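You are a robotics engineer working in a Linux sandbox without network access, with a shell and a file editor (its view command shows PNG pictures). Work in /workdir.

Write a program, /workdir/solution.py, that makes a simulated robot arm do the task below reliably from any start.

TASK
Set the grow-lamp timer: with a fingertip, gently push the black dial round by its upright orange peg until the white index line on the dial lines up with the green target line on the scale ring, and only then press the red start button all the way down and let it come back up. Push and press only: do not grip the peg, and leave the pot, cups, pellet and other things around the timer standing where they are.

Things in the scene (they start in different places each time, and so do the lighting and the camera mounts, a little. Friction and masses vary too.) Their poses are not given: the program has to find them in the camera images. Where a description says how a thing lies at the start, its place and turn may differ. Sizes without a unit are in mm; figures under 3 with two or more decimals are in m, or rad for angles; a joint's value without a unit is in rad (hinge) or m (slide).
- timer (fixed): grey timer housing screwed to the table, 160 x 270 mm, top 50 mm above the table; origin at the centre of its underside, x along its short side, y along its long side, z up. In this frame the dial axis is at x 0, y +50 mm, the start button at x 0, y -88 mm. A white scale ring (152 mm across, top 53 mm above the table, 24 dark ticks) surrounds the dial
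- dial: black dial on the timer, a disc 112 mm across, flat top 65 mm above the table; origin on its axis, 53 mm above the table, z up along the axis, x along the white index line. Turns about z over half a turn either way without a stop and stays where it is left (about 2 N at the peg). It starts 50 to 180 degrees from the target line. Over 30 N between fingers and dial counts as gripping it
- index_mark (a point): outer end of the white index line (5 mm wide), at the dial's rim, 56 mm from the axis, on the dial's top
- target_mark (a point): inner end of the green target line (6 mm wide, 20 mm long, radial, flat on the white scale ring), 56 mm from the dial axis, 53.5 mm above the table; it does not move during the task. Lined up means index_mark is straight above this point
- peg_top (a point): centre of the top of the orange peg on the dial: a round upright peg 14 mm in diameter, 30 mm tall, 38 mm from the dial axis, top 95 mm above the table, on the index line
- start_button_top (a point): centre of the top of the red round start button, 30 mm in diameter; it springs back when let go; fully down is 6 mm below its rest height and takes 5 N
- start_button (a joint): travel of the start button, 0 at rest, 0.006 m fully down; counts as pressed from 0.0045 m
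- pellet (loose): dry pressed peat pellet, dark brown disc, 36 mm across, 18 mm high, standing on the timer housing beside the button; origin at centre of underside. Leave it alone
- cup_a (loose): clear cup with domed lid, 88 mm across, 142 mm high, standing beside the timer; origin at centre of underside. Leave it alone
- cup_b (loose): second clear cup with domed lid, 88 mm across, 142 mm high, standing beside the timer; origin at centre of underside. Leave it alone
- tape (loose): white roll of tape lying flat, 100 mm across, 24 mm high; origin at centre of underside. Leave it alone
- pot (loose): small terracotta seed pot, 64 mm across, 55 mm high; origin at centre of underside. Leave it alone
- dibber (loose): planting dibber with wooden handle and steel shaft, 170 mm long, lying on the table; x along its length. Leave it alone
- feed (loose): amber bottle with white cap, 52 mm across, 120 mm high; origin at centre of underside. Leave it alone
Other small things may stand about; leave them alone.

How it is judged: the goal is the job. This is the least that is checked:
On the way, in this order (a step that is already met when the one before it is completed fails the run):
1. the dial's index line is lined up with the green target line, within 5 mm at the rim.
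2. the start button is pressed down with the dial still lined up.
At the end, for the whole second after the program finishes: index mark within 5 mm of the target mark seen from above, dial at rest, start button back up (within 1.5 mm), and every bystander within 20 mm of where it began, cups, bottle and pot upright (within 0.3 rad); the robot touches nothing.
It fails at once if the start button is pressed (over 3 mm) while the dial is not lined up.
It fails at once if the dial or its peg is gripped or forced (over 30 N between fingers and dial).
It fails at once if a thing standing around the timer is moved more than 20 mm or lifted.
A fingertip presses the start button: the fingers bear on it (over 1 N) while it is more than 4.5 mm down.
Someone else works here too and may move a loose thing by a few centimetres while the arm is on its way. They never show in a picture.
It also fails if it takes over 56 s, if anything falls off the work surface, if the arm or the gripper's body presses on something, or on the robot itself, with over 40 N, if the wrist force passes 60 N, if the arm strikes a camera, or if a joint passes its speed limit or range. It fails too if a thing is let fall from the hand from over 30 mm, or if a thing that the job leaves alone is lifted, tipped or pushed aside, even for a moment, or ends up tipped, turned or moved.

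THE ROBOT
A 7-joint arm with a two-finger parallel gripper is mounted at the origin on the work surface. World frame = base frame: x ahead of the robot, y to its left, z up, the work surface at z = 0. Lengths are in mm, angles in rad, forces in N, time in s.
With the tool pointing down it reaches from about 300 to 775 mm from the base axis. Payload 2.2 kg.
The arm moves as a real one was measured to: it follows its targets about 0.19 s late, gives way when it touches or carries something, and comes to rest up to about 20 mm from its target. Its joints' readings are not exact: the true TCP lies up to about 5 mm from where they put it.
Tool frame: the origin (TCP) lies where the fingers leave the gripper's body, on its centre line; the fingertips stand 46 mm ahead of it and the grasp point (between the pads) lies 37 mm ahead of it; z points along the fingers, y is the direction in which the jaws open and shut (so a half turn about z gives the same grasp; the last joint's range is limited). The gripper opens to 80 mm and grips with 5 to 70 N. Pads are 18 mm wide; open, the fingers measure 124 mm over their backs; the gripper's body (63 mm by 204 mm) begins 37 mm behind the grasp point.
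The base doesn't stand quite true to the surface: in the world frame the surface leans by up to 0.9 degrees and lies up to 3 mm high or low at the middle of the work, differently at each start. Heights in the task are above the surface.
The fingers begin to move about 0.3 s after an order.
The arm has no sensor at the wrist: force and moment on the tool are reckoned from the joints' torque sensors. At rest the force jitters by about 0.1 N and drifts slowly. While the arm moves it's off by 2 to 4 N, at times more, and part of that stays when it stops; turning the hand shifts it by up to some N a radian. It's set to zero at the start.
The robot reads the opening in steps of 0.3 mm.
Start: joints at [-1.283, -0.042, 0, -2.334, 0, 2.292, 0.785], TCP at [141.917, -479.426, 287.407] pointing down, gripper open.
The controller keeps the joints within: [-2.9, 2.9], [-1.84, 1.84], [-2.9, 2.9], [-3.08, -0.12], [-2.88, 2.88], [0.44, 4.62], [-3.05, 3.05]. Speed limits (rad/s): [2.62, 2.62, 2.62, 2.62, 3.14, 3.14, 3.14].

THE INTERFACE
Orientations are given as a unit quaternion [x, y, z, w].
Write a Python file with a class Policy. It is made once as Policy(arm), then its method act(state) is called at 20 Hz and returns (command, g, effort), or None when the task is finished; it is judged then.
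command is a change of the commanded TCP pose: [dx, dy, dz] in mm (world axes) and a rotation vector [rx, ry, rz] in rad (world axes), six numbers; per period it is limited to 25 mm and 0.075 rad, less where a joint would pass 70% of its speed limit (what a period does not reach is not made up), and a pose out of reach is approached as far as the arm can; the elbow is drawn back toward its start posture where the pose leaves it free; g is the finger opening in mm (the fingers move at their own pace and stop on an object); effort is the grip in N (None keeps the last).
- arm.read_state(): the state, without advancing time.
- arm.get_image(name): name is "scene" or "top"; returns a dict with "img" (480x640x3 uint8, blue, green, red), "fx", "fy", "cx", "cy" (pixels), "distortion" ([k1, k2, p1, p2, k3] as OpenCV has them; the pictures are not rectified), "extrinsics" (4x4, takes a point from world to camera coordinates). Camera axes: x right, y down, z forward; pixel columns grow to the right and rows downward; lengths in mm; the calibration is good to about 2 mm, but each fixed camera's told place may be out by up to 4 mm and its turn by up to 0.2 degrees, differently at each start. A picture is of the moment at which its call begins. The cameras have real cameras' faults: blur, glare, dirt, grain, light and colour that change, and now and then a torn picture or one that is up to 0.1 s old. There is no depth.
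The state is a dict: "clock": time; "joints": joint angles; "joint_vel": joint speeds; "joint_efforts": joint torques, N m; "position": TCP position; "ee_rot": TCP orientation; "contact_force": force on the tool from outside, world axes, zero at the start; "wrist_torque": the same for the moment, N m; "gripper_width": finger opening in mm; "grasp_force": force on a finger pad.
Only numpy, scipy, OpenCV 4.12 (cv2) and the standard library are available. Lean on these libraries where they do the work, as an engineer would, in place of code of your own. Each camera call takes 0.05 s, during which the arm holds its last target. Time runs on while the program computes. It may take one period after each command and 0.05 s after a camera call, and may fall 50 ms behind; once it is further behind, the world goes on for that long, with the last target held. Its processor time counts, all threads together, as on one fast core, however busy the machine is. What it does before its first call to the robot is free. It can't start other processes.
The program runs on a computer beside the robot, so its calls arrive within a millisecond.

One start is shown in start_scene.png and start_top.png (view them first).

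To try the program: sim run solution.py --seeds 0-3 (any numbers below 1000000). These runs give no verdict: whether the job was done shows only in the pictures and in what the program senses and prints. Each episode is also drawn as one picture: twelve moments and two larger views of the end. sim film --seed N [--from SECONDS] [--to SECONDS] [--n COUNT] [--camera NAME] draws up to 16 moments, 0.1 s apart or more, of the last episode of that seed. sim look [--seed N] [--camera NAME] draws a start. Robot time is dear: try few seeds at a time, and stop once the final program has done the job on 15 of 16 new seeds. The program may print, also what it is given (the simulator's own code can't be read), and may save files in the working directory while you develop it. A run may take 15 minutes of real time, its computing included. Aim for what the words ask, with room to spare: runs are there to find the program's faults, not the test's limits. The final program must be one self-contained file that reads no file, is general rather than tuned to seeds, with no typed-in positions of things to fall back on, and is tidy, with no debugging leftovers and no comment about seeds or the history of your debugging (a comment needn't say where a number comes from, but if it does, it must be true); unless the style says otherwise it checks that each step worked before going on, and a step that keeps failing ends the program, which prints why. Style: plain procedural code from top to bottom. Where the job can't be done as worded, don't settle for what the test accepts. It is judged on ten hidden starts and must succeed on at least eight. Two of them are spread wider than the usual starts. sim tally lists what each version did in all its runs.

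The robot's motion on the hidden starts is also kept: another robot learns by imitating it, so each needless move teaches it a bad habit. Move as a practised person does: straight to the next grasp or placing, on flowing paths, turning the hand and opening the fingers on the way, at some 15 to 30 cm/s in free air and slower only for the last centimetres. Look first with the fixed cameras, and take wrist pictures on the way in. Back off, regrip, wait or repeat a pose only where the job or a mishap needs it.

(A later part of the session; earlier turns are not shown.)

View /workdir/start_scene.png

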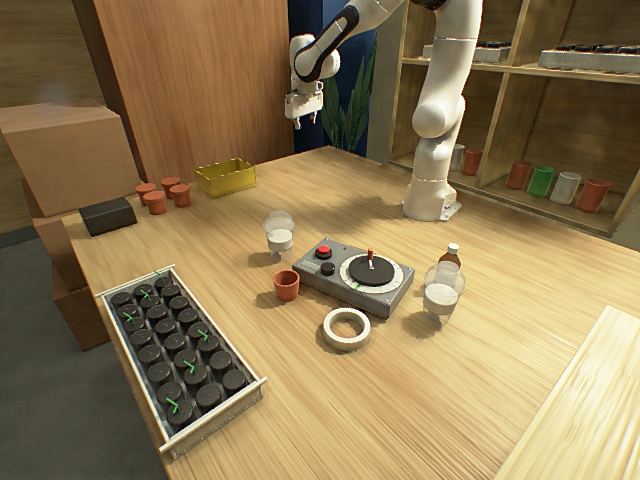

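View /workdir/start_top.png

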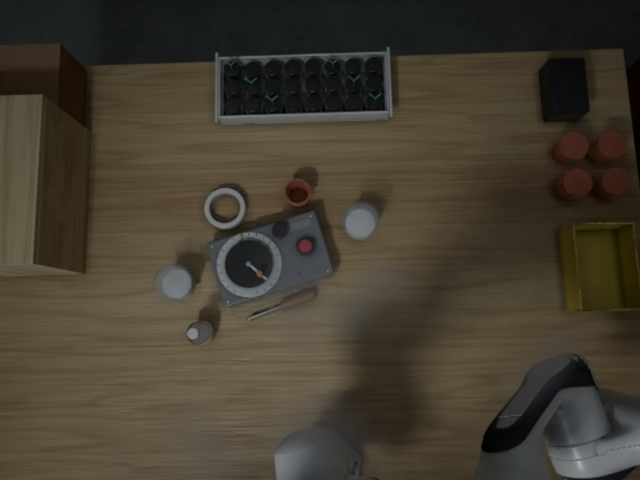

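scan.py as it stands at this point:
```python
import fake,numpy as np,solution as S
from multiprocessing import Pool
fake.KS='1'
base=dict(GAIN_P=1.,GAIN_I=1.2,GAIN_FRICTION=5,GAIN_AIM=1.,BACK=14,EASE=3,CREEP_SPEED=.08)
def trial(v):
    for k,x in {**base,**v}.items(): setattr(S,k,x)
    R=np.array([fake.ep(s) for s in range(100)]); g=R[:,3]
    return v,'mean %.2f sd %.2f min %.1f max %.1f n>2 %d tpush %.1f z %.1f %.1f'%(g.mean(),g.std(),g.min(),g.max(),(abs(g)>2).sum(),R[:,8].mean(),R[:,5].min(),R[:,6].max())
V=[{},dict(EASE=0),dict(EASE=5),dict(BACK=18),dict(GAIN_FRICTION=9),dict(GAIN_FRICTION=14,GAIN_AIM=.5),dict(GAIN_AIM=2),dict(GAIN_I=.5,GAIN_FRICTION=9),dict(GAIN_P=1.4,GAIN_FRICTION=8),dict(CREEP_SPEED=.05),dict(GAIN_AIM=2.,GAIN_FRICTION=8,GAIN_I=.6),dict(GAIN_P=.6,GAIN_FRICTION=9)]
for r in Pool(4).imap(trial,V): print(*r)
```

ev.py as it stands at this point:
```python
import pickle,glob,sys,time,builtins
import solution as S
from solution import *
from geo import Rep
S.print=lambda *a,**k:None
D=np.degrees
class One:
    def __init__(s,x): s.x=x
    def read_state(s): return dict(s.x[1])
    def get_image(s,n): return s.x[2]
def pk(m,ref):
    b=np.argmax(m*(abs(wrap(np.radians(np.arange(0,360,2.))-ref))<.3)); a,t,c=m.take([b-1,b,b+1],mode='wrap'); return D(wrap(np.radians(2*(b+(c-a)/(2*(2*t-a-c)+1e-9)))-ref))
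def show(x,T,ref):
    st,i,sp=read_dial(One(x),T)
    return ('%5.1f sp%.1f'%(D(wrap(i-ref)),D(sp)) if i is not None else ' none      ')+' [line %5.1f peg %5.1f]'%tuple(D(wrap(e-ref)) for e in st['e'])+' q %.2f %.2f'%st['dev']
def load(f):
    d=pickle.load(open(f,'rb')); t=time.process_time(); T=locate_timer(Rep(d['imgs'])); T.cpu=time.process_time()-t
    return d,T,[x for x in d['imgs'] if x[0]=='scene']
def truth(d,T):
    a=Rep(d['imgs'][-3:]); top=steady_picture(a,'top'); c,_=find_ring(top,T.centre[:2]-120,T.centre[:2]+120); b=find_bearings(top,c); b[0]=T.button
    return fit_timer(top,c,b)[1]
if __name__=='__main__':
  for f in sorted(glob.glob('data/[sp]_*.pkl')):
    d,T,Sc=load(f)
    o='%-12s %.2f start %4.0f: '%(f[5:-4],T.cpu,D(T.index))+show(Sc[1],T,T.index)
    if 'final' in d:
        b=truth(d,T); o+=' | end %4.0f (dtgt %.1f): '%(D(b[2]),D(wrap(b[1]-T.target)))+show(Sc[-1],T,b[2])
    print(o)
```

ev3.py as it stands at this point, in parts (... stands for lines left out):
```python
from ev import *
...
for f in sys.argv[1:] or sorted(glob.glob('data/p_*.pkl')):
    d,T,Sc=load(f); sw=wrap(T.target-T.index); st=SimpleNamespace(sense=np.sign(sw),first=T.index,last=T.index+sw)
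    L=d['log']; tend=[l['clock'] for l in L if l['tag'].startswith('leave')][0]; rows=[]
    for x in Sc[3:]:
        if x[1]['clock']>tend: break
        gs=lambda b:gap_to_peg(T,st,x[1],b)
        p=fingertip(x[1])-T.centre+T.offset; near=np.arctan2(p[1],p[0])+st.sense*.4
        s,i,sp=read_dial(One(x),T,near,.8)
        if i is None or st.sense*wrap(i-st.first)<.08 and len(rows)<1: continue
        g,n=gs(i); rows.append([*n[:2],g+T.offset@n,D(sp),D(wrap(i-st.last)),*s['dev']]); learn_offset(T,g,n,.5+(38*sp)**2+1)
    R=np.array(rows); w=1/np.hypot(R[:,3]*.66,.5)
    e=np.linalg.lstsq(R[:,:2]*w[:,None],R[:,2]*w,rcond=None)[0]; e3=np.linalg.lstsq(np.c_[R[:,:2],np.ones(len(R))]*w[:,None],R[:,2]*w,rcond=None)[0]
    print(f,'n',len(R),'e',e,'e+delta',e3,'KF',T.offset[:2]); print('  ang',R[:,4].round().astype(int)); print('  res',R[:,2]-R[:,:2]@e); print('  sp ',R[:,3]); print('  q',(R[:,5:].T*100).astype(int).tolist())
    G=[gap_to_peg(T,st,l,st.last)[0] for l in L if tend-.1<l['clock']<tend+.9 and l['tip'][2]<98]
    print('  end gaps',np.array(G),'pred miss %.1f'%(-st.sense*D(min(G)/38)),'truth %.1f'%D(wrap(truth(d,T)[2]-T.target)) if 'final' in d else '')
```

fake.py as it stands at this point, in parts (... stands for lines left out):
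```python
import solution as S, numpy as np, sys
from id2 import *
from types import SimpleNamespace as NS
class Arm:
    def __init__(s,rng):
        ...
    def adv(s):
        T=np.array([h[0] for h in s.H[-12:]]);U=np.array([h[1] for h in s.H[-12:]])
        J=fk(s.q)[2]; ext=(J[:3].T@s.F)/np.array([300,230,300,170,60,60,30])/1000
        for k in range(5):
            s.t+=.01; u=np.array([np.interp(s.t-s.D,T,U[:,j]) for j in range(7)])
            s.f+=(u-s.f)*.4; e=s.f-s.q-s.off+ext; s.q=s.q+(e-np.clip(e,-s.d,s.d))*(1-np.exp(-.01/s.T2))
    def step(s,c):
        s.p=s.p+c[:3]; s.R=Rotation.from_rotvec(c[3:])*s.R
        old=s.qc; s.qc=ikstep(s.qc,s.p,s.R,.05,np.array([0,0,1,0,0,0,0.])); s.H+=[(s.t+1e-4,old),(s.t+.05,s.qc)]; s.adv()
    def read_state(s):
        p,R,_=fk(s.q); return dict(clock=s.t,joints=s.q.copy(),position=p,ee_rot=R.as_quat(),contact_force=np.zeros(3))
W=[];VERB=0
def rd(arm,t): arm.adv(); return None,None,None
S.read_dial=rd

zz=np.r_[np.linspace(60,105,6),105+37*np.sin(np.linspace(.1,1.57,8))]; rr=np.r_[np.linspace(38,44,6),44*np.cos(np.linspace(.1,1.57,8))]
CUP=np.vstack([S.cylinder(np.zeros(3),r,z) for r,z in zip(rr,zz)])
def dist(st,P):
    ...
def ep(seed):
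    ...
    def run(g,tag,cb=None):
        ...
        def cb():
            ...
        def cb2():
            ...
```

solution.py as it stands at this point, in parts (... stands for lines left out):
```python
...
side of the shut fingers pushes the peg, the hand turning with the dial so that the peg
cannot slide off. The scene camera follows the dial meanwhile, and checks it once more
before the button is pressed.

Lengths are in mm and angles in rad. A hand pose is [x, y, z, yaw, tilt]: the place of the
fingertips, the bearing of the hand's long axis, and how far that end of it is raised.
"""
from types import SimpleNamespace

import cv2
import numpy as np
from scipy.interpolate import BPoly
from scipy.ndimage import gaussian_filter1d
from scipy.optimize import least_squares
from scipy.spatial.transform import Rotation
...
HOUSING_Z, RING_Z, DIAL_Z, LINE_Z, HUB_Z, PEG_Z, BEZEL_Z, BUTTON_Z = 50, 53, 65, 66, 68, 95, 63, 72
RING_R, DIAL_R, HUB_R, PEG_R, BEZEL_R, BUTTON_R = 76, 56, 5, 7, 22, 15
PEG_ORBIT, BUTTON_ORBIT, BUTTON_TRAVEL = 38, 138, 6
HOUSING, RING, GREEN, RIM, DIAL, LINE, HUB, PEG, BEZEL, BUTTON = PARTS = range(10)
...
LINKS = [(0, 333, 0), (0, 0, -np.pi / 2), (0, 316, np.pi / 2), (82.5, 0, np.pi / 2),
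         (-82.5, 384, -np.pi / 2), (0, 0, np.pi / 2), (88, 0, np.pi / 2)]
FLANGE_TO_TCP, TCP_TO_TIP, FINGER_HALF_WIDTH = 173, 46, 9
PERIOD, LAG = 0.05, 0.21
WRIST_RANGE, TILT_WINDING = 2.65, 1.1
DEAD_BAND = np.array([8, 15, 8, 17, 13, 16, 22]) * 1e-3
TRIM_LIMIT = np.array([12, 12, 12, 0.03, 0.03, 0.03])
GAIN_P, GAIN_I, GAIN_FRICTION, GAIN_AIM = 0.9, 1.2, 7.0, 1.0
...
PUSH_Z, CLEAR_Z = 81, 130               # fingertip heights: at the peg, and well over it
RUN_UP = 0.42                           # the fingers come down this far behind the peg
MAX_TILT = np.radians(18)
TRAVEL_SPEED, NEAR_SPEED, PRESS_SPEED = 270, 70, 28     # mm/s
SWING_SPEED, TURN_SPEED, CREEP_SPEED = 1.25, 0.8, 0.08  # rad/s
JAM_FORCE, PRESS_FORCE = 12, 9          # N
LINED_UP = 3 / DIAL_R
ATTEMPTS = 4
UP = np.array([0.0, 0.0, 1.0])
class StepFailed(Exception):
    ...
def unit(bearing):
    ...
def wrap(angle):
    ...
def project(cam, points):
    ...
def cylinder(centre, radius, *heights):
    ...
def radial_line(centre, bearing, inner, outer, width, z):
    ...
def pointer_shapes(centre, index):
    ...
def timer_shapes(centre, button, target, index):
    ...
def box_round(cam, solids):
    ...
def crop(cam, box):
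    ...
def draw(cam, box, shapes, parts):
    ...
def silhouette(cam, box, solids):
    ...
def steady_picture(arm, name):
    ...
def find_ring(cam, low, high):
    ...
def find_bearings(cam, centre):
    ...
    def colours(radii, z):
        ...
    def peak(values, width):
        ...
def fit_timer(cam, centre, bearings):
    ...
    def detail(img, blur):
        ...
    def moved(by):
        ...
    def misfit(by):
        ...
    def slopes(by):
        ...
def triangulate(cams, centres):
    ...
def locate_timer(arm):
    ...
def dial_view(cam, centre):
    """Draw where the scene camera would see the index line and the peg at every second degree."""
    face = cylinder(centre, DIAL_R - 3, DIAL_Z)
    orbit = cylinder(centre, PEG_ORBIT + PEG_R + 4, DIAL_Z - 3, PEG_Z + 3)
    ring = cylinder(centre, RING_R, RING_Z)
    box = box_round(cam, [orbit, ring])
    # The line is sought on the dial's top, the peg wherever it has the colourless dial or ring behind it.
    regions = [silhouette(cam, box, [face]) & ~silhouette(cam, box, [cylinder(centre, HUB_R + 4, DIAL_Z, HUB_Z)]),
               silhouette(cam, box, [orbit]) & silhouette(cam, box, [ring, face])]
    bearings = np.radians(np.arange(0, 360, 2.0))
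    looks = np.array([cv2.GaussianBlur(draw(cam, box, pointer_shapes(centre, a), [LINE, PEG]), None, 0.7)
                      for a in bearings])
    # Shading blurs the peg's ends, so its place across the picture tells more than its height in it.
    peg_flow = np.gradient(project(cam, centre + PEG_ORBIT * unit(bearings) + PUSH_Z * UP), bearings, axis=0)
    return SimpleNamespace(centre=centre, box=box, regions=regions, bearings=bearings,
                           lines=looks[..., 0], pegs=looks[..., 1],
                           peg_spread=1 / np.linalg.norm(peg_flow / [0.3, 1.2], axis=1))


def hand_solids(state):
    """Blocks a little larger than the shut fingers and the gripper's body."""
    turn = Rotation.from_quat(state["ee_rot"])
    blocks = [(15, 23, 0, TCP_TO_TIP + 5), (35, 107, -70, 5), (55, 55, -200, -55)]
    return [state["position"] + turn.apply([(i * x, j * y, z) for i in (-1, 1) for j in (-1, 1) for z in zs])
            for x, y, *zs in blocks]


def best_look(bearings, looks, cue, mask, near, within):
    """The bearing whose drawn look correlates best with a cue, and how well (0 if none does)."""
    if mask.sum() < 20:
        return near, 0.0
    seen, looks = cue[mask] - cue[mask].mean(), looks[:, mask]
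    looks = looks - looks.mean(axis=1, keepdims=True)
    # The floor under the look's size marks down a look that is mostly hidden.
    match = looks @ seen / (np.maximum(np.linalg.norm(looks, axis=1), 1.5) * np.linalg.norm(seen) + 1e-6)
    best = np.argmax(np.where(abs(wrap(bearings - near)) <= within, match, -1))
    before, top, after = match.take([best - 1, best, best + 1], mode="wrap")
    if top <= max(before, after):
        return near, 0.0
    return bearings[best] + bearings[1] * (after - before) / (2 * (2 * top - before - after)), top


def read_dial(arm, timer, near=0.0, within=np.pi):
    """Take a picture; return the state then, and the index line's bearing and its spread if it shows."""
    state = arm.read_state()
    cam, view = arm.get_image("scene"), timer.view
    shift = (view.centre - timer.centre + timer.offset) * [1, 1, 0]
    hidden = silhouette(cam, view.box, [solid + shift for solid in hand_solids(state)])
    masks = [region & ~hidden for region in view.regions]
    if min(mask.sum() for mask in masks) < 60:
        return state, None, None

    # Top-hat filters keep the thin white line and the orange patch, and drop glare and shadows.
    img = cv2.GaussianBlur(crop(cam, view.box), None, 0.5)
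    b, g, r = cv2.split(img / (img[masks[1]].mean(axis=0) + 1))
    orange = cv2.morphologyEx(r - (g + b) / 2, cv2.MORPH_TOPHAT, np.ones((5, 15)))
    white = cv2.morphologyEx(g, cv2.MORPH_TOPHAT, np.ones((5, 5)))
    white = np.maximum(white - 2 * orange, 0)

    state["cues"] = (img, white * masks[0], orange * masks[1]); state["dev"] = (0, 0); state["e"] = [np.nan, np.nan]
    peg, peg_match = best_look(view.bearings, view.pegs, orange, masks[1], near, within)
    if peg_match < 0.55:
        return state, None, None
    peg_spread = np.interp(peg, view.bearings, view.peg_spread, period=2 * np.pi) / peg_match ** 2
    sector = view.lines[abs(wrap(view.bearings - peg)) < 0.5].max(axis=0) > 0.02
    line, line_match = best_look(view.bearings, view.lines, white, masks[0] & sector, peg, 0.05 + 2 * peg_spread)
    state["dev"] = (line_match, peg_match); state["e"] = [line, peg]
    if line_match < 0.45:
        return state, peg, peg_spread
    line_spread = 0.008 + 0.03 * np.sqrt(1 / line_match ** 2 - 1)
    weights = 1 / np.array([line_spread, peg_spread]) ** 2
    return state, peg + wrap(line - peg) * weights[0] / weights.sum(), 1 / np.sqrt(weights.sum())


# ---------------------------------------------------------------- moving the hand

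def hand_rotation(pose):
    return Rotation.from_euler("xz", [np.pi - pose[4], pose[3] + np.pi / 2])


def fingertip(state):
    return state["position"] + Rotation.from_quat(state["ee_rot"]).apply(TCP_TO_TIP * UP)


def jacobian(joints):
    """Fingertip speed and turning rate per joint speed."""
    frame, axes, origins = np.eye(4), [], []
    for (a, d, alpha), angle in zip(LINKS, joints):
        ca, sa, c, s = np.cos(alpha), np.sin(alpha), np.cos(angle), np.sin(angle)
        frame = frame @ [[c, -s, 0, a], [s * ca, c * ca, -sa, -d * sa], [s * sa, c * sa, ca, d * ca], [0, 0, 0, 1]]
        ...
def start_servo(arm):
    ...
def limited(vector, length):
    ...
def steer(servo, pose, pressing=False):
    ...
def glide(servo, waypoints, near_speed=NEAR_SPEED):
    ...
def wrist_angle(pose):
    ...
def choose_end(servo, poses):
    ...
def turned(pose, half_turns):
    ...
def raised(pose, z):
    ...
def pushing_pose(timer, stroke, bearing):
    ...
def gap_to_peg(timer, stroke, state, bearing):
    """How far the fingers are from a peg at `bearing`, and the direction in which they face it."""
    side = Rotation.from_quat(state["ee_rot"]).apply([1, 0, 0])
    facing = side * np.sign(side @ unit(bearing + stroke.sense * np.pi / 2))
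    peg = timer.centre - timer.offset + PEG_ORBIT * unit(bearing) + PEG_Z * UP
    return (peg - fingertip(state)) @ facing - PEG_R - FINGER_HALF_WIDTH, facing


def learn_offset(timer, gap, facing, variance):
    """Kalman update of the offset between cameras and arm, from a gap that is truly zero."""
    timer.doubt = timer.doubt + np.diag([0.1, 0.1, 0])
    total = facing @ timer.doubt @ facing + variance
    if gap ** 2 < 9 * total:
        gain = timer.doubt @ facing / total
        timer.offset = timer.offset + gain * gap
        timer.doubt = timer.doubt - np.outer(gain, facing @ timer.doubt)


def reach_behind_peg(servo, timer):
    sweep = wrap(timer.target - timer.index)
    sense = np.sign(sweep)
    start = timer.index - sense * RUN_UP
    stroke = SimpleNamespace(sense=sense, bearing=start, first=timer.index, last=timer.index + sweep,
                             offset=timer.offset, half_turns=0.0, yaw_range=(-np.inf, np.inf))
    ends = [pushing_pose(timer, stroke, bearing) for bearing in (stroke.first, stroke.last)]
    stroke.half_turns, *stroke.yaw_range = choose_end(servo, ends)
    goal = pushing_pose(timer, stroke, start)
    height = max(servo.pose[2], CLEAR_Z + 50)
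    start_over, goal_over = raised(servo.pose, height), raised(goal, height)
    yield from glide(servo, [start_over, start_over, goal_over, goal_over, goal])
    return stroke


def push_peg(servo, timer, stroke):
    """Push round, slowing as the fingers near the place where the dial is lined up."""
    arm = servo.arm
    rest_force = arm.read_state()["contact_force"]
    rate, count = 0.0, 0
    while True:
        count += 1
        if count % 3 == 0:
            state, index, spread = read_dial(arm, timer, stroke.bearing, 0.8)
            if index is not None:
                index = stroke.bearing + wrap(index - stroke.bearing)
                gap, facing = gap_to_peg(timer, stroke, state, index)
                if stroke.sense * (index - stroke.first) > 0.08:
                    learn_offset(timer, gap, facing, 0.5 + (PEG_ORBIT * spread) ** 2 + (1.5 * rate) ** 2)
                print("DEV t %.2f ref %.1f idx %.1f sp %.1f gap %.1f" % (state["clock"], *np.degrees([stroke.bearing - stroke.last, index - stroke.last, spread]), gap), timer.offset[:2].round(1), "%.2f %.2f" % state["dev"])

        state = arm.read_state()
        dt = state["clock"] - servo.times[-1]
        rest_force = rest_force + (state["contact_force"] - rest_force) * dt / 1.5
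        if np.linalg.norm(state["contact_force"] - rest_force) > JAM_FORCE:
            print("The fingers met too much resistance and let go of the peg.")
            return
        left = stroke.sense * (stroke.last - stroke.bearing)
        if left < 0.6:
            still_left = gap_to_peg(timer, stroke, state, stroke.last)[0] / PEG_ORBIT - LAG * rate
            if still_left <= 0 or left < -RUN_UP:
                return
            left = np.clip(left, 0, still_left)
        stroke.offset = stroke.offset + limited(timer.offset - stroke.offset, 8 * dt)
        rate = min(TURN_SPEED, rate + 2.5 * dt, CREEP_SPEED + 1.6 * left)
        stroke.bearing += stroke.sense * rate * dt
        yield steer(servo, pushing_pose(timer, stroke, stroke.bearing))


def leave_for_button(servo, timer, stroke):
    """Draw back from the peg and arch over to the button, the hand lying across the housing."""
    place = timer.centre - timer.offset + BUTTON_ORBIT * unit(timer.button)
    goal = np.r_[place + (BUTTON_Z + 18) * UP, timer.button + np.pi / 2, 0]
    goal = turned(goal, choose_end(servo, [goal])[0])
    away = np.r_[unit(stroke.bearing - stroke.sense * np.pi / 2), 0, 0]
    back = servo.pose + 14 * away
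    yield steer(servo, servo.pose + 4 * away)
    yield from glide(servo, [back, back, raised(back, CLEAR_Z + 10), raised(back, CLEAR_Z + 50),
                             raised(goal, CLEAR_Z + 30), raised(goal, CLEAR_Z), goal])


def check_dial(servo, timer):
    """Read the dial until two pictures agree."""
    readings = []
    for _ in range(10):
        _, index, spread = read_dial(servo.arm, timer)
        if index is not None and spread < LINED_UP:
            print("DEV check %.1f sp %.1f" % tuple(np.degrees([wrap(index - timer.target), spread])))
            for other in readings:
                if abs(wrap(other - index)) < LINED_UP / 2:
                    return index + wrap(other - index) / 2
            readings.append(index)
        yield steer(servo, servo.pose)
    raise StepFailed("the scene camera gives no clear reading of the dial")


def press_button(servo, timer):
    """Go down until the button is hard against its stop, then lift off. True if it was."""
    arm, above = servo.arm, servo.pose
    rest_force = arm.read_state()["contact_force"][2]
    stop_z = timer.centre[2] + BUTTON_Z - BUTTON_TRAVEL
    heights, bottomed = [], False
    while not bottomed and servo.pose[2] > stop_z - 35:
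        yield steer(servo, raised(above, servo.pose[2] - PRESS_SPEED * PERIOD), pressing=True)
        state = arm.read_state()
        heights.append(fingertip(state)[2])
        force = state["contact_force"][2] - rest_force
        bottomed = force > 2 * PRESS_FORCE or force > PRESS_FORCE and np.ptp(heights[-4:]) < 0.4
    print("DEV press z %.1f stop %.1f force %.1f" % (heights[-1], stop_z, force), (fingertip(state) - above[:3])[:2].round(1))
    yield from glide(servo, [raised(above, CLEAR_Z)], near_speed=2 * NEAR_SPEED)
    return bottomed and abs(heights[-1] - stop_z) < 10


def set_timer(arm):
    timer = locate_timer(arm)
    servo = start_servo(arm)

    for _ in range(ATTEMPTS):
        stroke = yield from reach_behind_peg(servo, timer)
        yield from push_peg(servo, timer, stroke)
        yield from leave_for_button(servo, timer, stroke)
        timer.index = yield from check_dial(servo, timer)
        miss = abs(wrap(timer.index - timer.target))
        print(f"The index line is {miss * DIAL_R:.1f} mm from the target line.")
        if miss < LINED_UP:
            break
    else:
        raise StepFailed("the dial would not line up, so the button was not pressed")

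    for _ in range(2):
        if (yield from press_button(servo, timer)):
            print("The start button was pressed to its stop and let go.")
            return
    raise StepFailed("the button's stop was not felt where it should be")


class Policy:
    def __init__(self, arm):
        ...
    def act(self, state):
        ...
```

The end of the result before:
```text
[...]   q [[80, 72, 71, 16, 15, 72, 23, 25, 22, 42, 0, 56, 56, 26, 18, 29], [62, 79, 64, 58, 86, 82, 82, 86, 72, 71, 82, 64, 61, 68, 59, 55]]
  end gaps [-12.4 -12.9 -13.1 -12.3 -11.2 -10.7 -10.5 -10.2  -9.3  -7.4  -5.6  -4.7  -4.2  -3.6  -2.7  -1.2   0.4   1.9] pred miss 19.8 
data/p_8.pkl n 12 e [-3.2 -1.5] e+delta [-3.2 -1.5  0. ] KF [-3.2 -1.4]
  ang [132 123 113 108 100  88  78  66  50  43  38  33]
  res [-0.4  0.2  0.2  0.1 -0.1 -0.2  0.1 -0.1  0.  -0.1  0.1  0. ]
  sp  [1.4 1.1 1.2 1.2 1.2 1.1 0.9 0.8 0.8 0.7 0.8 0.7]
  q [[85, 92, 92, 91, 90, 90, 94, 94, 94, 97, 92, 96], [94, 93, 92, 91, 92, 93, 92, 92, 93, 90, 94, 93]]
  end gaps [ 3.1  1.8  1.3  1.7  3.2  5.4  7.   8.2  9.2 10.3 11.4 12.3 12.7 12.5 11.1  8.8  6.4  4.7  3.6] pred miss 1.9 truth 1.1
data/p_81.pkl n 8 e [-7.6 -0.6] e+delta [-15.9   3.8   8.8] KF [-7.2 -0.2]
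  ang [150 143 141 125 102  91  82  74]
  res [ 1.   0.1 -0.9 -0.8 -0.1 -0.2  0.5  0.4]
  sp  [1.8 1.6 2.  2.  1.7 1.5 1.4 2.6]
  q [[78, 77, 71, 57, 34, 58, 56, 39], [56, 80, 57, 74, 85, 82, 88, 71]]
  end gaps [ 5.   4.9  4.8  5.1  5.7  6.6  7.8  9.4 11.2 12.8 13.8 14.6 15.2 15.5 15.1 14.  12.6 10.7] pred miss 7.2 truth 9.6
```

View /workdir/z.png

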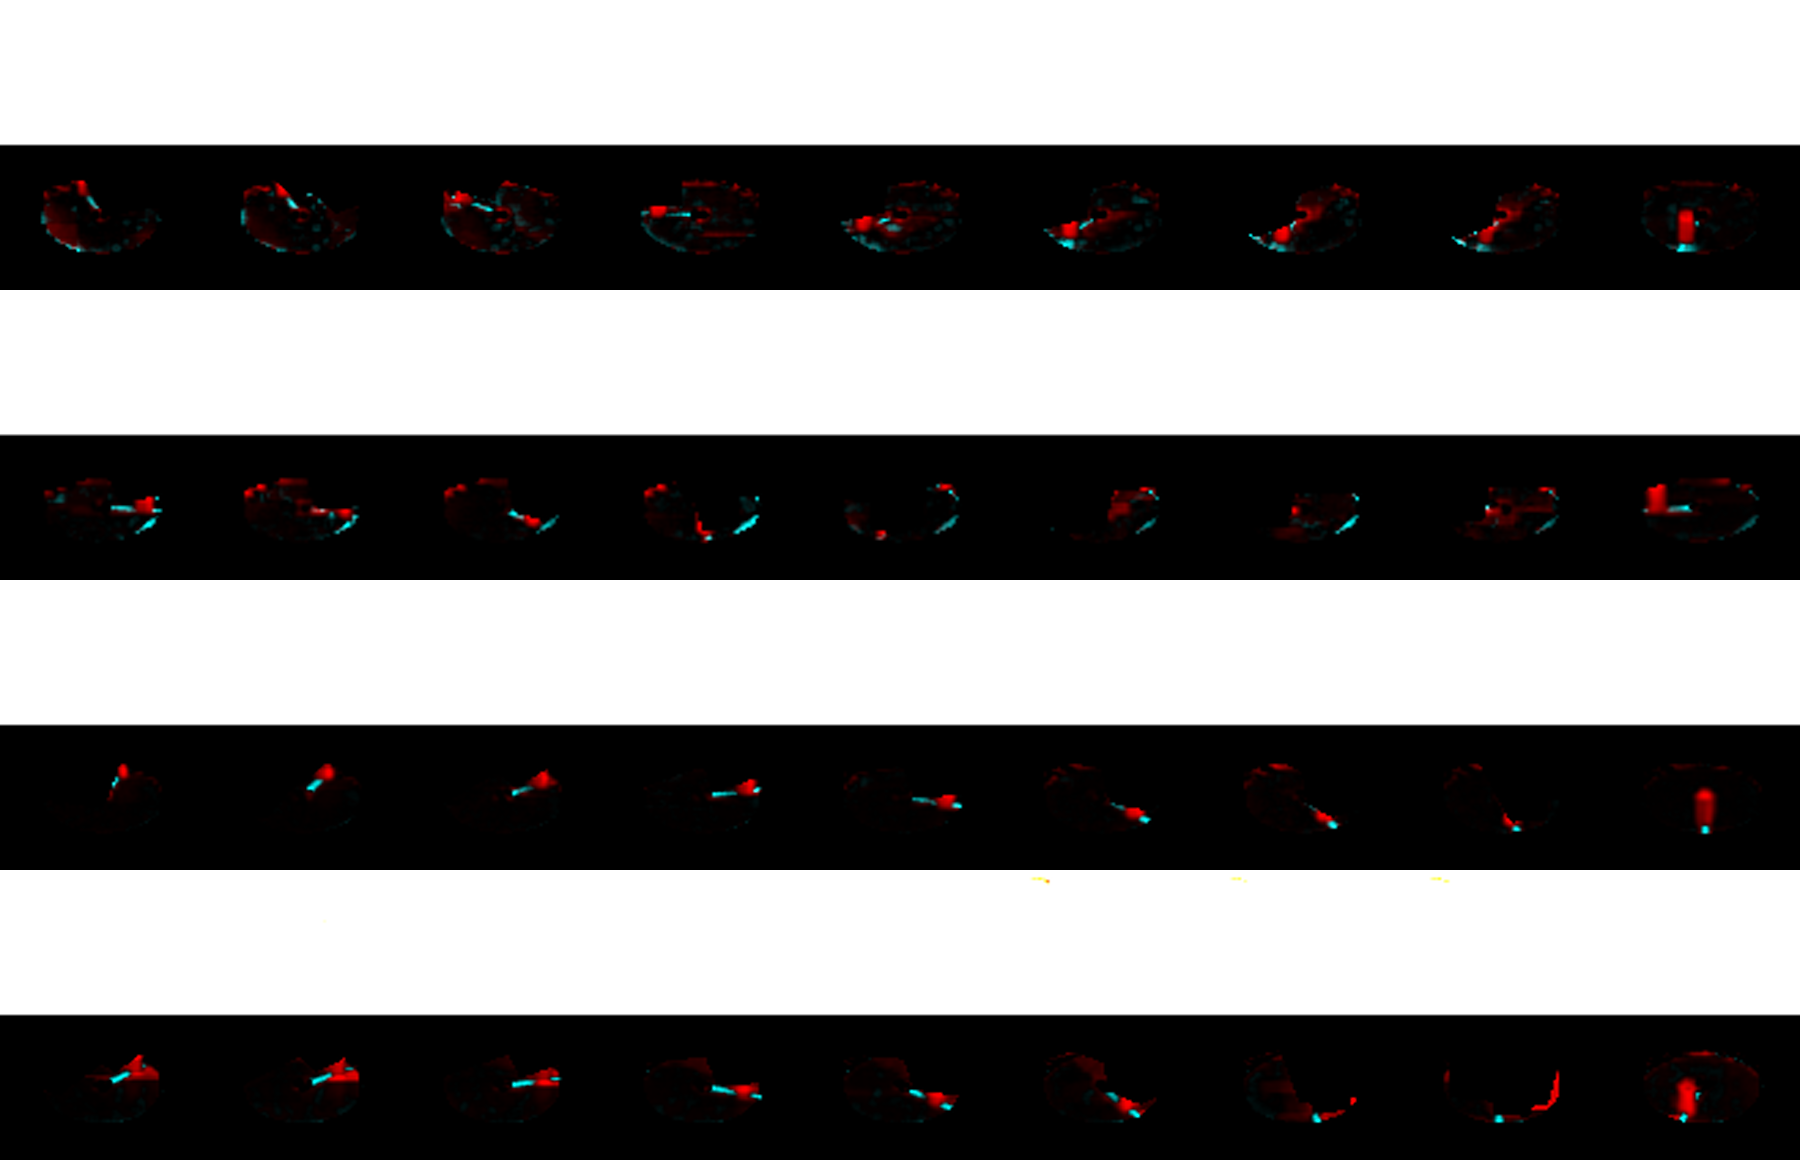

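```bash
cd /workdir; cat > ev5.py <<'E'
from ev import *
np.set_printoptions(suppress=True,linewidth=220,precision=1)
for n in sys.argv[1:]:
    d=pickle.load(open(f'data/{n}.pkl','rb')); T=SimpleNamespace(**d['t0']); sw=wrap(T.target-T.index); st=SimpleNamespace(sense=np.sign(sw),first=T.index,last=T.index+sw)
    L=d['log']; tend=[l['clock'] for l in L if l['tag'].startswith('leave')][0]
    for l in L:
        if tend-1.6<l['clock']<tend+.4:
            T.offset=l['offset']; g,f=gap_to_peg(T,st,l,st.last)
            print('%.2f'%l['clock'],l['tag'][:5],'gap %.1f'%g,'ref-tip %.1f'%((l['ref'][:3]-l['tip'])@f),'c %.1f'%(l['c'][:3]@f),'z %.1f'%l['tip'][2],'F %.1f'%(l['contact_force']@f),(l['joint_vel']*1000).round().astype(int))
E
python3 ev5.py p_7 p_8
```

```text
6.58 push_ gap 35.3 ref-tip 11.1 c 2.9 z 82.1 F -6.6 [ -63   96   21  156  -50  -65 -887]
6.63 push_ gap 33.9 ref-tip 10.5 c 1.4 z 82.1 F -3.7 [ -48   88   14  145  -24  -62 -786]
6.68 push_ gap 32.5 ref-tip 10.1 c 1.7 z 82.1 F -5.6 [ -42   79   21  129  -56  -59 -700]
6.78 push_ gap 30.8 ref-tip 10.4 c 4.0 z 82.1 F -6.5 [ -44   79   28  130  -39  -75 -874]
6.83 push_ gap 29.8 ref-tip 10.5 c 1.7 z 82.1 F -5.7 [ -36   75   21  126   -9  -61 -786]
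6.88 push_ gap 28.6 ref-tip 10.5 c 1.7 z 82.1 F -4.9 [ -36   75   26  120  -48  -54 -700]
6.98 push_ gap 26.2 ref-tip 10.4 c 3.5 z 82.2 F -6.3 [ -34   92   26  144  -38  -63 -870]
7.03 push_ gap 24.7 ref-tip 10.2 c 1.5 z 82.2 F -6.3 [ -25   88   19  143   -9  -52 -777]
7.08 push_ gap 23.2 ref-tip 9.9 c 1.5 z 82.1 F -5.5 [ -23   85   26  135  -48  -52 -691]
7.18 push_ gap 20.4 ref-tip 9.2 c 3.1 z 82.1 F -6.3 [ -16   94   29  149  -33  -69 -847]
7.23 push_ gap 18.8 ref-tip 8.6 c 2.3 z 82.1 F -7.8 [  -3   90   19  142   -6  -59 -748]
7.28 push_ gap 17.2 ref-tip 7.9 c 1.4 z 82.0 F -7.2 [  -5   82   24  128  -41  -56 -647]
7.38 push_ gap 13.9 ref-tip 6.1 c -2.3 z 81.9 F -6.9 [   1   85   51  123  -39  -57 -709]
7.43 push_ gap 12.1 ref-tip 5.0 c 0.3 z 81.7 F -4.3 [   0   80   53  110  -19  -48 -594]
7.48 push_ gap 10.5 ref-tip 4.1 c 0.3 z 81.5 F -7.3 [   1   67   35   92   -8  -42 -462]
7.58 push_ gap 8.8 ref-tip 3.6 c 4.1 z 81.2 F -5.7 [   0   50    0   73   -1  -47 -407]
7.63 push_ gap 8.3 ref-tip 3.7 c 2.6 z 80.9 F -4.3 [   0   45    0   66   -1  -36 -339]
7.68 push_ gap 7.8 ref-tip 3.7 c 1.4 z 80.8 F -5.9 [   0   38   -1   51   -3   -2 -335]
7.78 push_ gap 6.3 ref-tip 3.1 c 1.4 z 81.2 F -3.9 [   6   25    0   63  -47    0 -424]
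7.83 push_ gap 5.3 ref-tip 2.5 c 0.5 z 81.7 F -5.7 [  12   18    0   59  -36    0 -346]
7.88 push_ gap 4.4 ref-tip 1.9 c 0.5 z 82.3 F -6.3 [  30    9  -18   48  -53    2 -243]
7.98 push_ gap 2.5 ref-tip 0.4 c 0.3 z 83.4 F -4.8 [ 125    0 -105   39  -26   57 -132]
8.03 push_ gap 1.3 ref-tip -0.6 c -0.7 z 83.8 F -5.7 [ 136    0 -112   35   -1   52 -103]
8.08 leave gap 0.2 ref-tip -5.7 c -13.9 z 84.1 F -5.0 [110   1 -86  28   1  41 -61]
8.13 leave gap -0.8 ref-tip -6.7 c 0.5 z 84.4 F -7.3 [ 79  -1 -60  24   1  43 -61]
8.18 leave gap -1.4 ref-tip -7.5 c -0.6 z 84.5 F -6.0 [  66   -7  -61   -1   -5   -1 -102]
8.23 leave gap -0.8 ref-tip -7.3 c 0.0 z 84.0 F -4.1 [  56    2  -67  -33    0   -4 -121]
8.28 leave gap 0.3 ref-tip -6.9 c -2.9 z 82.7 F -3.9 [  66    1  -77  -58    2   -1 -109]
8.33 leave gap 1.7 ref-tip -6.6 c -1.0 z 81.2 F -2.0 [ 80   1 -92 -56   2   9 -80]
8.38 leave gap 2.7 ref-tip -7.0 c -0.9 z 79.9 F -2.0 [  89    0 -102  -51   48   44  -66]
8.43 leave gap 3.4 ref-tip -7.8 c -1.3 z 78.9 F -3.0 [  83  -16 -107  -60  101   72  -71]
7.06 push_ gap 30.2 ref-tip 5.8 c 0.1 z 81.8 F 0.6 [ 164   34 -134   56   39  197  697]
7.16 push_ gap 27.4 ref-tip 4.8 c 1.0 z 82.8 F 1.2 [ 257   47 -203    7    1  249  907]
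7.21 push_ gap 26.7 ref-tip 5.0 c 1.1 z 82.7 F 1.3 [ 272   47 -202   -2    1  247  825]
7.26 push_ gap 26.3 ref-tip 5.8 c 1.5 z 82.7 F 0.0 [ 265   39 -206    1   -2  214  756]
7.36 push_ gap 24.6 ref-tip 6.3 c -3.0 z 82.7 F 0.5 [ 414   50 -342   -1    1  240  969]
7.41 push_ gap 23.9 ref-tip 6.7 c 1.6 z 82.7 F -0.3 [ 422   47 -353    0    2  208  876]
7.46 push_ gap 23.8 ref-tip 7.8 c 2.1 z 82.5 F -0.4 [ 448   31 -413   10 -135   11  789]
7.56 push_ gap 22.3 ref-tip 8.7 c 3.5 z 82.2 F -2.2 [ 828   53 -862   40 -634 -113 1405]
7.61 push_ gap 21.5 ref-tip 9.1 c 1.9 z 81.9 F -1.4 [ 798   66 -821   54 -573 -131 1329]
7.66 push_ gap 21.3 ref-tip 10.0 c 2.3 z 81.6 F -2.7 [ 686   71 -698   62 -413 -155 1102]
7.76 push_ gap 19.5 ref-tip 10.2 c 3.3 z 81.1 F -3.4 [ 839   94 -943  149 -622 -422 1559]
7.81 push_ gap 18.1 ref-tip 9.5 c 1.1 z 81.1 F -1.2 [ 701   99 -790  151 -505 -385 1316]
7.86 push_ gap 16.9 ref-tip 9.1 c 1.1 z 81.1 F -3.2 [ 539   94 -611  126 -348 -305 1032]
7.96 push_ gap 14.0 ref-tip 7.6 c 1.6 z 81.1 F -3.7 [ 394   98 -479  134 -364 -288  984]
8.01 push_ gap 12.5 ref-tip 6.7 c 0.4 z 81.1 F -3.0 [ 280   79 -353  108 -278 -220  779]
8.06 push_ gap 11.2 ref-tip 5.9 c 0.4 z 81.0 F -1.7 [ 189   60 -248   81 -175 -169  582]
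8.16 push_ gap 8.8 ref-tip 4.7 c 0.9 z 81.1 F -2.9 [  85   41 -148   86 -190 -192  558]
8.21 push_ gap 7.9 ref-tip 4.3 c 0.4 z 81.1 F -3.8 [  44   31 -103   78 -169 -175  474]
8.26 push_ gap 7.1 ref-tip 3.9 c 0.3 z 81.1 F -4.6 [  28   21  -80   62 -120 -150  386]
8.36 push_ gap 5.7 ref-tip 3.3 c 6.1 z 81.1 F -5.2 [  11   26  -60   77 -178 -171  450]
8.41 push_ gap 5.1 ref-tip 3.0 c 3.1 z 81.1 F -3.6 [   0   18  -44   62 -160 -140  388]
8.46 push_ gap 4.5 ref-tip 2.8 c -2.3 z 81.1 F -6.1 [   2   14  -40   45  -94 -101  311]
8.56 push_ gap 1.9 ref-tip 0.5 c -7.7 z 81.1 F -3.6 [ -1  26 -71  43 -97 -88 302]
8.61 leave gap 0.6 ref-tip -4.8 c -12.3 z 81.0 F -3.6 [  0  17 -45  34 -89 -73 246]
8.66 leave gap 0.0 ref-tip -5.4 c 7.3 z 81.0 F -3.8 [ -5   5  -7  24 -64 -59 168]
8.71 leave gap 0.4 ref-tip -5.1 c -0.1 z 81.1 F -2.4 [  -2   -1   11   34 -132  -66  148]
8.76 leave gap 2.0 ref-tip -4.0 c 0.6 z 81.2 F -3.2 [   2    1   60   39 -149  -46  178]
8.81 leave gap 4.1 ref-tip -2.6 c -2.5 z 81.5 F -2.5 [  0   1  53  35 -97   0 185]
8.86 leave gap 5.7 ref-tip -2.1 c -1.3 z 81.9 F -4.0 [  0   1  32  42 -77  -1 161]
8.91 leave gap 6.9 ref-tip -2.4 c -0.8 z 82.6 F -2.4 [-17   2  32  54 -73  -1 144]
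8.96 leave gap 7.9 ref-tip -2.9 c -0.4 z 83.5 F -0.8 [-50   1  58  71 -91   1 127]
```

```bash
cd /workdir; python3 - <<'E'
s=open('solution.py').read()
def rep(a,b):
    global s
    assert s.count(a)==1,a
    s=s.replace(a,b)
a=s.index("def hand_solids"); b=s.index("# ---------------------------------------------------------------- moving")
s=s[:a]+'''def hand_solids(state):
    """Blocks a little larger than the shut fingers, the gripper's body and the wrist."""
    turn = Rotation.from_quat(state["ee_rot"])
    blocks = [(13, 20, 0, TCP_TO_TIP + 3), (32, 103, -70, 2), (55, 55, -200, -55)]
    return [state["position"] + turn.apply([(i * x, j * y, z) for i in (-1, 1) for j in (-1, 1) for z in zs])
            for x, y, *zs in blocks]


def best_look(bearings, looks, cue, mask, near, within):
    """The bearing whose drawn look correlates best with a cue, and how well (0 if none does)."""
    if mask.sum() < 20:
        return near, 0.0
    seen, looks = cue[mask] - cue[mask].mean(), looks[:, mask]
    looks = looks - looks.mean(axis=1, keepdims=True)
    # The floor under the look's size marks down a look that is mostly hidden.
    match = looks @ seen / (np.maximum(np.linalg.norm(looks, axis=1), 1.5) * np.linalg.norm(seen) + 1e-6)
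    best = np.argmax(np.where(abs(wrap(bearings - near)) <= within, match, -1))
    before, top, after = match.take([best - 1, best, best + 1], mode="wrap")
    if top <= max(before, after):
        return near, 0.0
    return bearings[best] + bearings[1] * (after - before) / (2 * (2 * top - before - after)), top


def read_dial(arm, timer, near, within):
    """Take a picture; return the state then, the index line's bearing (None if unseen) and its spread."""
    state = arm.read_state()
    cam, view = arm.get_image("scene"), timer.view
    shift = (view.centre - timer.centre + timer.offset) * [1, 1, 0]
    shown = ~silhouette(cam, view.box, [solid + shift for solid in hand_solids(state)])
    line_mask, peg_mask = view.line_region & shown, view.peg_region & shown
    if peg_mask.sum() < 60:
        return state, None, np.inf

    # Top-hat filters keep the thin white line and the orange patch, and drop glare and shadows.
    img = cv2.GaussianBlur(crop(cam, view.box), None, 0.5)
    b, g, r = cv2.split(img / (img[peg_mask].mean(axis=0) + 1))
    orange = r - (g + b) / 2
    orange -= KK * np.polyfit(g[peg_mask], orange[peg_mask], 1)[0] * g
    orange = cv2.morphologyEx(orange, cv2.MORPH_TOPHAT, np.ones((5, 15)))
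    white = np.maximum(cv2.morphologyEx(g, cv2.MORPH_TOPHAT, np.ones((5, 5))) - KW * orange, 0)

    readings = []
    state["dev"] = [0, 0]; state["e"] = [np.nan, np.nan]
    peg, match = best_look(view.bearings, view.pegs, orange, peg_mask, near, within)
    state["dev"][1] = match
    near_line, within_line, least_match = near, 0.17, 0.7
    if match > 0.55:
        spread = np.interp(peg, view.bearings, view.peg_spread, period=2 * np.pi) / match ** 2
        readings.append((peg, spread))
        state["e"][1] = peg
        near_line, within_line, least_match = peg, 0.05 + 2 * spread, 0.45
    sector = view.lines[abs(wrap(view.bearings - near_line)) < 0.5].max(axis=0) > 0.02
    line, match = best_look(view.bearings, view.lines, white, line_mask & sector, near_line, within_line)
    state["dev"][0] = match
    if match > least_match:
        state["e"][0] = line
        readings.append((line, 0.008 + 0.03 * np.sqrt(1 / match ** 2 - 1)))
    if not readings:
        return state, None, np.inf
    bearings, spreads = np.transpose(readings)
    index = near + wrap(near_line - near) + np.average(wrap(bearings - near_line), weights=spreads ** -2)
    return state, index, np.sum(spreads ** -2) ** -0.5


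KK, KW = 1, 2
'''+s[b:]
rep("""    regions = [silhouette(cam, box, [face]) & ~silhouette(cam, box, [cylinder(centre, HUB_R + 4, DIAL_Z, HUB_Z)]),
               silhouette(cam, box, [orbit]) & silhouette(cam, box, [ring, face])]
""","""    line_region = silhouette(cam, box, [face]) & ~silhouette(cam, box, [cylinder(centre, HUB_R + 4, DIAL_Z, HUB_Z)])
    peg_region = silhouette(cam, box, [orbit]) & silhouette(cam, box, [ring, face])
""")
rep("regions=regions, bearings=bearings,\n                           lines=","bearings=bearings, line_region=line_region,\n                           peg_region=peg_region, lines=")

a=s.index("def push_peg"); b=s.index("def press_button")
s=s[:a]+'''def push_peg(servo, timer, stroke):
    """Push round, slowing as the fingers near the place where the dial is lined up."""
    arm = servo.arm
    rest_force = arm.read_state()["contact_force"]
    rate = 0.0
    for count in itertools.count(1):
        if count % 3 == 0:
            expected = stroke.bearing - stroke.sense * LAG * rate
            expected -= stroke.sense * gap_to_peg(timer, stroke, arm.read_state(), expected)[0] / PEG_ORBIT
            state, index, spread = read_dial(arm, timer, expected, 0.5)
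            if index is not None:
                gap = gap_to_peg(timer, stroke, state, index)[0]
            if index is not None and stroke.sense * (index - stroke.first) > 0.1:
                learn_offset(timer, stroke, state, index, spread + 0.04 * rate, drift=0.3)
            if index is not None:
                print("DEV t %.2f ref %.1f idx %.1f sp %.1f gap %.1f" % (state["clock"], *np.degrees([stroke.bearing - stroke.last, index - stroke.last, spread]), gap), timer.offset[:2].round(1), "%.2f %.2f" % tuple(state["dev"]))

        state = arm.read_state()
        dt = state["clock"] - servo.times[-1]
        rest_force = rest_force + (state["contact_force"] - rest_force) * dt / 1.5
        if np.linalg.norm(state["contact_force"] - rest_force) > JAM_FORCE:
            print("The fingers met too much resistance and drew back from the peg.")
            return
        left = stroke.sense * (stroke.last - stroke.bearing)
        if left < 0.6:
            gap, facing = gap_to_peg(timer, stroke, state, stroke.last)
            closing = facing @ jacobian(state["joints"])[:3] @ state["joint_vel"]
            if gap < SHORT + BRAKE_TIME * closing or left < -RUN_UP:
                return
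            left = max(min(left, gap / PEG_ORBIT - LAG * rate), 0)
        stroke.offset = stroke.offset + limited(timer.offset - stroke.offset, 8 * dt)
        rate = min(TURN_SPEED, rate + 2.5 * dt, CREEP_SPEED + 1.6 * left)
        stroke.bearing += stroke.sense * rate * dt
        yield steer(servo, pushing_pose(timer, stroke, stroke.bearing))


SHORT, BRAKE_TIME = 0.3, 0.08


def leave_for_button(servo, timer, stroke):
    """Draw back from the peg and arch over to the button, the hand lying across the housing.

    Returns the state in which the fingers had gone furthest round.
    """
    place = timer.centre - timer.offset + BUTTON_ORBIT * unit(timer.button)
    goal = np.r_[place + (BUTTON_Z + 18) * UP, timer.button + np.pi / 2, 0]
    goal = turned(goal, choose_end(servo, [goal])[0])
    away = np.r_[unit(stroke.bearing - stroke.sense * np.pi / 2), 0, 0]
    back = servo.pose + 14 * away
    states = [servo.arm.read_state()]
    yield steer(servo, servo.pose + 4 * away)
    for command in glide(servo, [back, back, raised(back, CLEAR_Z + 10), raised(back, CLEAR_Z + 50),
                                 raised(goal, CLEAR_Z + 30), raised(goal, CLEAR_Z), goal]):
        states.append(servo.arm.read_state())
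        yield command
    return min(states[:10], key=lambda state: gap_to_peg(timer, stroke, state, stroke.bearing)[0])


def check_dial(servo, timer):
    """Read the dial until two pictures agree; return its bearing and spread."""
    readings = []
    for _ in range(20):
        state, index, spread = read_dial(servo.arm, timer, timer.target, np.pi)
        if spread < LINED_UP:
            print("DEV check %.1f sp %.1f" % tuple(np.degrees([wrap(index - timer.target), spread])), np.round(state["dev"], 2))
            for other in readings:
                if abs(wrap(other - index)) < LINED_UP / 2:
                    return index + wrap(other - index) / 2, spread
            readings.append(index)
        yield steer(servo, servo.pose)
    raise StepFailed("the scene camera gives no clear reading of the dial")


'''+s[b:]
a=s.index("def learn_offset"); b=s.index("def reach_behind_peg")
s=s[:a]+'''def learn_offset(timer, stroke, state, index, spread, drift):
    """Kalman update of the offset between cameras and arm, given that the fingers touched the peg at `index`."""
    gap, facing = gap_to_peg(timer, stroke, state, index)
    timer.doubt = timer.doubt + drift ** 2 * np.diag([1, 1, 0])
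    variance = facing @ timer.doubt @ facing + (PEG_ORBIT * spread) ** 2
    if gap ** 2 < 9 * variance:
        gain = timer.doubt @ facing / variance
        timer.offset = timer.offset + gain * gap
        timer.doubt = timer.doubt - np.outer(gain, facing @ timer.doubt)


'''+s[b:]
rep("""        yield from leave_for_button(servo, timer, stroke)
        timer.index = yield from check_dial(servo, timer)
""","""        furthest = yield from leave_for_button(servo, timer, stroke)
        timer.index, spread = yield from check_dial(servo, timer)
        print("DEV predicted %.1f" % np.degrees(-stroke.sense * gap_to_peg(timer, stroke, furthest, timer.target)[0] / 38))
""")
rep("""            break
    else:
        raise StepFailed("the dial would""","""            break
        learn_offset(timer, stroke, furthest, timer.index, spread, drift=3)
    else:
        raise StepFailed("the dial would""")
rep("from types","import itertools\nfrom types")
open('solution.py','w').write(s)

s=open('ev.py').read(); s=s.replace("read_dial(One(x),T)","read_dial(One(x),T,ref+.05,np.pi)").replace("%st['dev']","%tuple(st['dev'])").replace("D=np.degrees","D=np.degrees\nimport os; S.KK=float(os.environ.get('KK',1)); S.KW=float(os.environ.get('KW',2))"); open('ev.py','w').write(s)
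s=open('ev3.py').read(); s=s.replace("        s,i,sp=read_dial(One(x),T,near,.8)","        near-=st.sense*gs(near)[0]/38; s,i,sp=read_dial(One(x),T,near,.5)").replace("learn_offset(T,g,n,.5+(38*sp)**2+1)","learn_offset(T,st,x[1],i,sp+.025,.3)").replace("; print('  q',(R[:,5:].T*100).astype(int).tolist())","").replace("print('  end gaps',np.array(G),","print(  ");open('ev3.py','w').write(s)
s=open('fake.py').read()
s=s.replace("return None,None,None","return None,None,np.inf").replace("def rd(arm,t)","def rd(arm,*a)").replace("s.log=[]","s.v=np.zeros(7)").replace("s.q=s.q+(e-np.clip(e,-s.d,s.d))*(1-np.exp(-.01/s.T2))","s.v=(e-np.clip(e,-s.d,s.d))*(1-np.exp(-.01/s.T2))*100; s.q=s.q+s.v*.01").replace("dict(clock=s.t,","dict(clock=s.t,joint_vel=s.v,")
open('fake.py','w').write(s)
s=open('scan.py').read()
s=s[:s.index('base=')]+"base=dict(SHORT=.3,BRAKE_TIME=.08,CREEP_SPEED=.08)\n"+s[s.index('def trial'):s.index('V=[')]+"V=[{},dict(BRAKE_TIME=.12),dict(BRAKE_TIME=.12,SHORT=0),dict(BRAKE_TIME=.15,SHORT=0,CREEP_SPEED=.1)]\n"+s[s.index('for r in'):]
open('scan.py','w').write(s)
E
export OMP_NUM_THREADS=1; python3 ev.py; KK=0 KW=1 python3 ev.py; python3 ev3.py; python3 scan.py
```

```text
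p_1          0.22 start  213:  -1.9 sp1.0 [line  -1.2 peg  -3.7] q 0.93 0.79 | end   51 (dtgt -0.2):  -0.1 sp0.8 [line  -0.2 peg   0.0] q 0.92 0.92
p_2          0.19 start  185:  -1.1 sp0.9 [line  -1.3 peg  -0.7] q 0.93 0.94 | end   31 (dtgt 0.1):   0.1 sp0.9 [line   0.4 peg  -0.1] q 0.90 0.96
p_7          0.25 start  208:  -0.4 sp0.7 [line  -0.6 peg   0.1] q 0.97 0.89 | end  329 (dtgt -0.0):  -0.4 sp1.0 [line  -0.3 peg  -3.2] q 0.95 0.94
p_76         0.23 start  249:  -0.3 sp1.4 [line   0.1 peg  -1.5] q 0.82 0.64
p_8          0.22 start  154:   0.2 sp1.2 [line  -0.1 peg   1.4] q 0.87 0.91 | end    7 (dtgt -0.2):   1.2 sp1.1 [line   1.1 peg   1.3] q 0.87 0.82
p_81         0.20 start  132:   0.9 sp1.9 [line   0.6 peg  10.4] q 0.75 0.83 | end  324 (dtgt -0.1):  -5.6 sp1.8 [line  -5.6 peg  -5.8] q 0.79 0.89
s_11         0.20 start  131:  -1.4 sp1.2 [line  -1.4 peg   0.4] q 0.92 0.89
s_14         0.19 start  260:   1.9 sp0.8 [line   2.2 peg   0.2] q 0.97 0.82
s_16         0.17 start  138:  -0.6 sp1.4 [line  -0.8 peg   4.3] q 0.88 0.85
s_20         0.20 start  196:   2.1 sp1.1 [line   2.8 peg   1.2] q 0.85 0.83
s_21         0.20 start  186:   2.0 sp0.9 [line   2.5 peg   1.0] q 0.93 0.89
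s_22         0.18 start  243:   0.6 sp0.8 [line   0.9 peg  -0.0] q 0.97 0.93
s_3          0.18 start  155:  -2.9 sp1.3 [line  -2.8 peg  -3.8] q 0.89 0.92
s_5          0.19 start  133:   1.3 sp1.6 [line   1.3 peg   1.0] q 0.82 0.82
s_50         0.23 start  246:   0.9 sp1.0 [line   1.1 peg  -0.2] q 0.93 0.64
s_51         0.17 start  203:  -0.9 sp1.0 [line  -0.7 peg  -1.7] q 0.93 0.76
s_63         0.20 start  205:   0.6 sp0.7 [line   0.9 peg   0.1] q 0.96 0.91
s_95         0.19 start  141:  none       [line   nan peg   nan] q 0.68 0.55
p_1          0.22 start  213:  -1.8 sp0.9 [line  -1.2 peg  -3.8] q 0.95 0.80 | end   51 (dtgt -0.2):  -0.1 sp0.8 [line  -0.2 peg   0.0] q 0.93 0.92
p_2          0.19 start  185:  -1.2 sp1.0 [line  -1.1 peg  -1.9] q 0.95 0.74 | end   31 (dtgt 0.1):  -0.0 sp0.9 [line   0.5 peg  -0.5] q 0.89 0.90
p_7          0.23 start  208:  -0.4 sp0.7 [line  -0.7 peg   0.2] q 0.97 0.89 | end  329 (dtgt -0.0):  -0.4 sp1.0 [line  -0.3 peg  -3.1] q 0.96 0.94
p_76         0.23 start  249:  -0.5 sp1.2 [line  -0.0 peg  -1.3] q 0.86 0.77
p_8          0.22 start  154:  -0.1 sp1.2 [line  -0.5 peg   1.3] q 0.89 0.94 | end    7 (dtgt -0.2):   1.7 sp1.0 [line   1.6 peg   1.9] q 0.89 0.88
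p_81         0.20 start  132:  -0.8 sp1.8 [line  -0.9 peg   9.8] q 0.77 0.69 | end  324 (dtgt -0.1):  -2.0 sp1.2 [line  -1.9 peg  -5.9] q 0.91 0.92
s_11         0.21 start  131:  -1.5 sp1.1 [line  -1.5 peg  -0.4] q 0.93 0.91
s_14         0.19 start  260:   1.2 sp0.9 [line   1.3 peg  -0.7] q 0.97 0.66
s_16         0.17 start  138:  -0.7 sp1.3 [line  -0.9 peg   4.7] q 0.89 0.74
s_20         0.20 start  196:   0.7 sp1.0 [line   1.1 peg   0.1] q 0.90 0.92
s_21         0.20 start  186:   1.9 sp0.9 [line   2.1 peg   1.1] q 0.95 0.83
s_22         0.18 start  243:   0.7 sp0.9 [line   0.7 peg   0.8] q 0.97 0.68
s_3          0.18 start  155:  -2.5 sp1.3 [line  -2.4 peg -13.9] q 0.90 0.75
s_5          0.19 start  133:   0.8 sp1.4 [line   0.8 peg   1.8] q 0.87 0.82
s_50         0.23 start  246:   0.7 sp1.0 [line   0.9 peg  -0.2] q 0.94 0.69
s_51         0.17 start  203:  -0.7 sp1.0 [line  -0.5 peg  -1.8] q 0.94 0.75
s_63         0.21 start  205:   0.2 sp0.8 [line   0.3 peg  -0.1] q 0.96 0.89
s_95         0.19 start  141:  -1.2 sp1.6 [line  -1.2 peg   nan] q 0.82 0.54
data/p_1.pkl n 20 e [-5.1  5. ] e+delta [-5.9  4.2  0.8] KF [-4.9  4.6]
  ang [152 143 143 140 126 114 106  97  87  77  68  59  51  41  32  25  23  14   8   3]
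  res [-0.1  0.6  0.5 -0.   1.2  1.  -0.2 -0.7 -0.8 -0.4 -0.4 -0.6 -0.9 -0.4  0.1  0.4 -0.   1.   0.6  0.6]
  sp  [0.8 0.8 0.7 0.9 1.4 1.4 1.6 1.5 1.5 1.4 1.6 1.5 1.4 1.2 1.1 1.1 1.1 1.  0.9 0.8]
pred miss -1.4 truth -1.9
data/p_2.pkl n 18 e [-0.7  5.2] e+delta [-1.6  4.9  0.7] KF [-0.7  4.9]
  ang [147 145 140 130 119 111  94  89  81  69  61  53  46  41  33  23  16   5]
  res [ 0.   0.3  0.2  0.5  0.6  0.1  0.3 -0.2 -0.4 -0.3 -0.4 -0.7 -0.3 -0.1  0.4  0.5  0.4  0.4]
  sp  [1.  1.  1.  1.  1.2 1.2 1.1 1.1 1.2 1.1 1.  0.9 1.  1.1 0.9 0.8 0.8 0.8]
pred miss 0.8 truth 0.4
data/p_7.pkl n 11 e [-3.9  2.8] e+delta [-5.7  2.5  1.6] KF [-3.8  2.5]
  ang [-90 -88 -80 -64 -52 -42 -32 -22 -12  -9  -3]
  res [ 1.3 -0.3 -0.1 -0.3 -0.1  0.2  0.1  0.   0.2 -0.2  0.2]
  sp  [1.4 0.7 0.6 0.7 0.9 1.  1.  1.1 1.1 1.  1. ]
pred miss 4.5 truth 4.8
data/p_76.pkl n 16 e [-2.7  3.6] e+delta [-5.7 -0.1  3.6] KF [-2.7  3.5]
  ang [-108  -96  -85  -68  -56  -52  -38  -22  -10   -7    4   12   13   12   12   19]
  res [ 0.2  0.3  0.8 -1.8 -1.7 -5.9 -3.5 -0.1  0.6 -2.2  0.6  1.3  0.6  0.1 -1.2  1. ]
  sp  [ 1.5  1.7  2.   4.5  3.1 13.4  6.   3.9  2.8  2.   2.3  1.7  1.9  2.1  2.2  2. ]
pred miss 19.5 
data/p_8.pkl n 15 e [-3.2 -1.7] e+delta [-2.5 -2.  -0.7] KF [-3.2 -1.5]
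  ang [132 124 113 109 100  88  78  66  50  43  37  33  25  17  12]
  res [-0.2 -0.3  0.3 -0.3 -0.2 -0.1  0.2  0.   0.1 -0.   0.2  0.2 -0.1 -0.3 -0.7]
  sp  [1.4 1.4 1.2 1.3 1.3 1.2 0.9 0.9 0.8 0.8 0.8 0.7 0.7 1.1 1.5]
pred miss 1.8 truth 1.1
data/p_81.pkl n 10 e [-7.   0.2] e+delta [-14.3   3.6   7.5] KF [-6.6  0.5]
  ang [165 157 150 143 140 125 101  91  82  75]
  res [ 2.   1.   0.2 -0.2 -0.9 -1.3  0.1  0.1  0.6  0.6]
  sp  [3.6 1.8 1.5 1.4 1.5 1.6 1.6 1.4 1.4 1.6]
pred miss 8.4 truth 9.6
{} mean -0.14 sd 0.79 min -3.8 max 1.0 n>2 3 tpush 4.6 z 73.3 88.6
{'BRAKE_TIME': 0.12} mean 0.30 sd 0.83 min -2.9 max 3.5 n>2 5 tpush 4.5 z 73.3 88.6
{'BRAKE_TIME': 0.12, 'SHORT': 0} mean -0.03 sd 0.96 min -3.7 max 3.1 n>2 7 tpush 4.6 z 73.3 88.6
{'BRAKE_TIME': 0.15, 'SHORT': 0, 'CREEP_SPEED': 0.1} mean 0.20 sd 1.12 min -3.5 max 3.4 n>2 14 tpush 4.4 z 73.3 88.7
```

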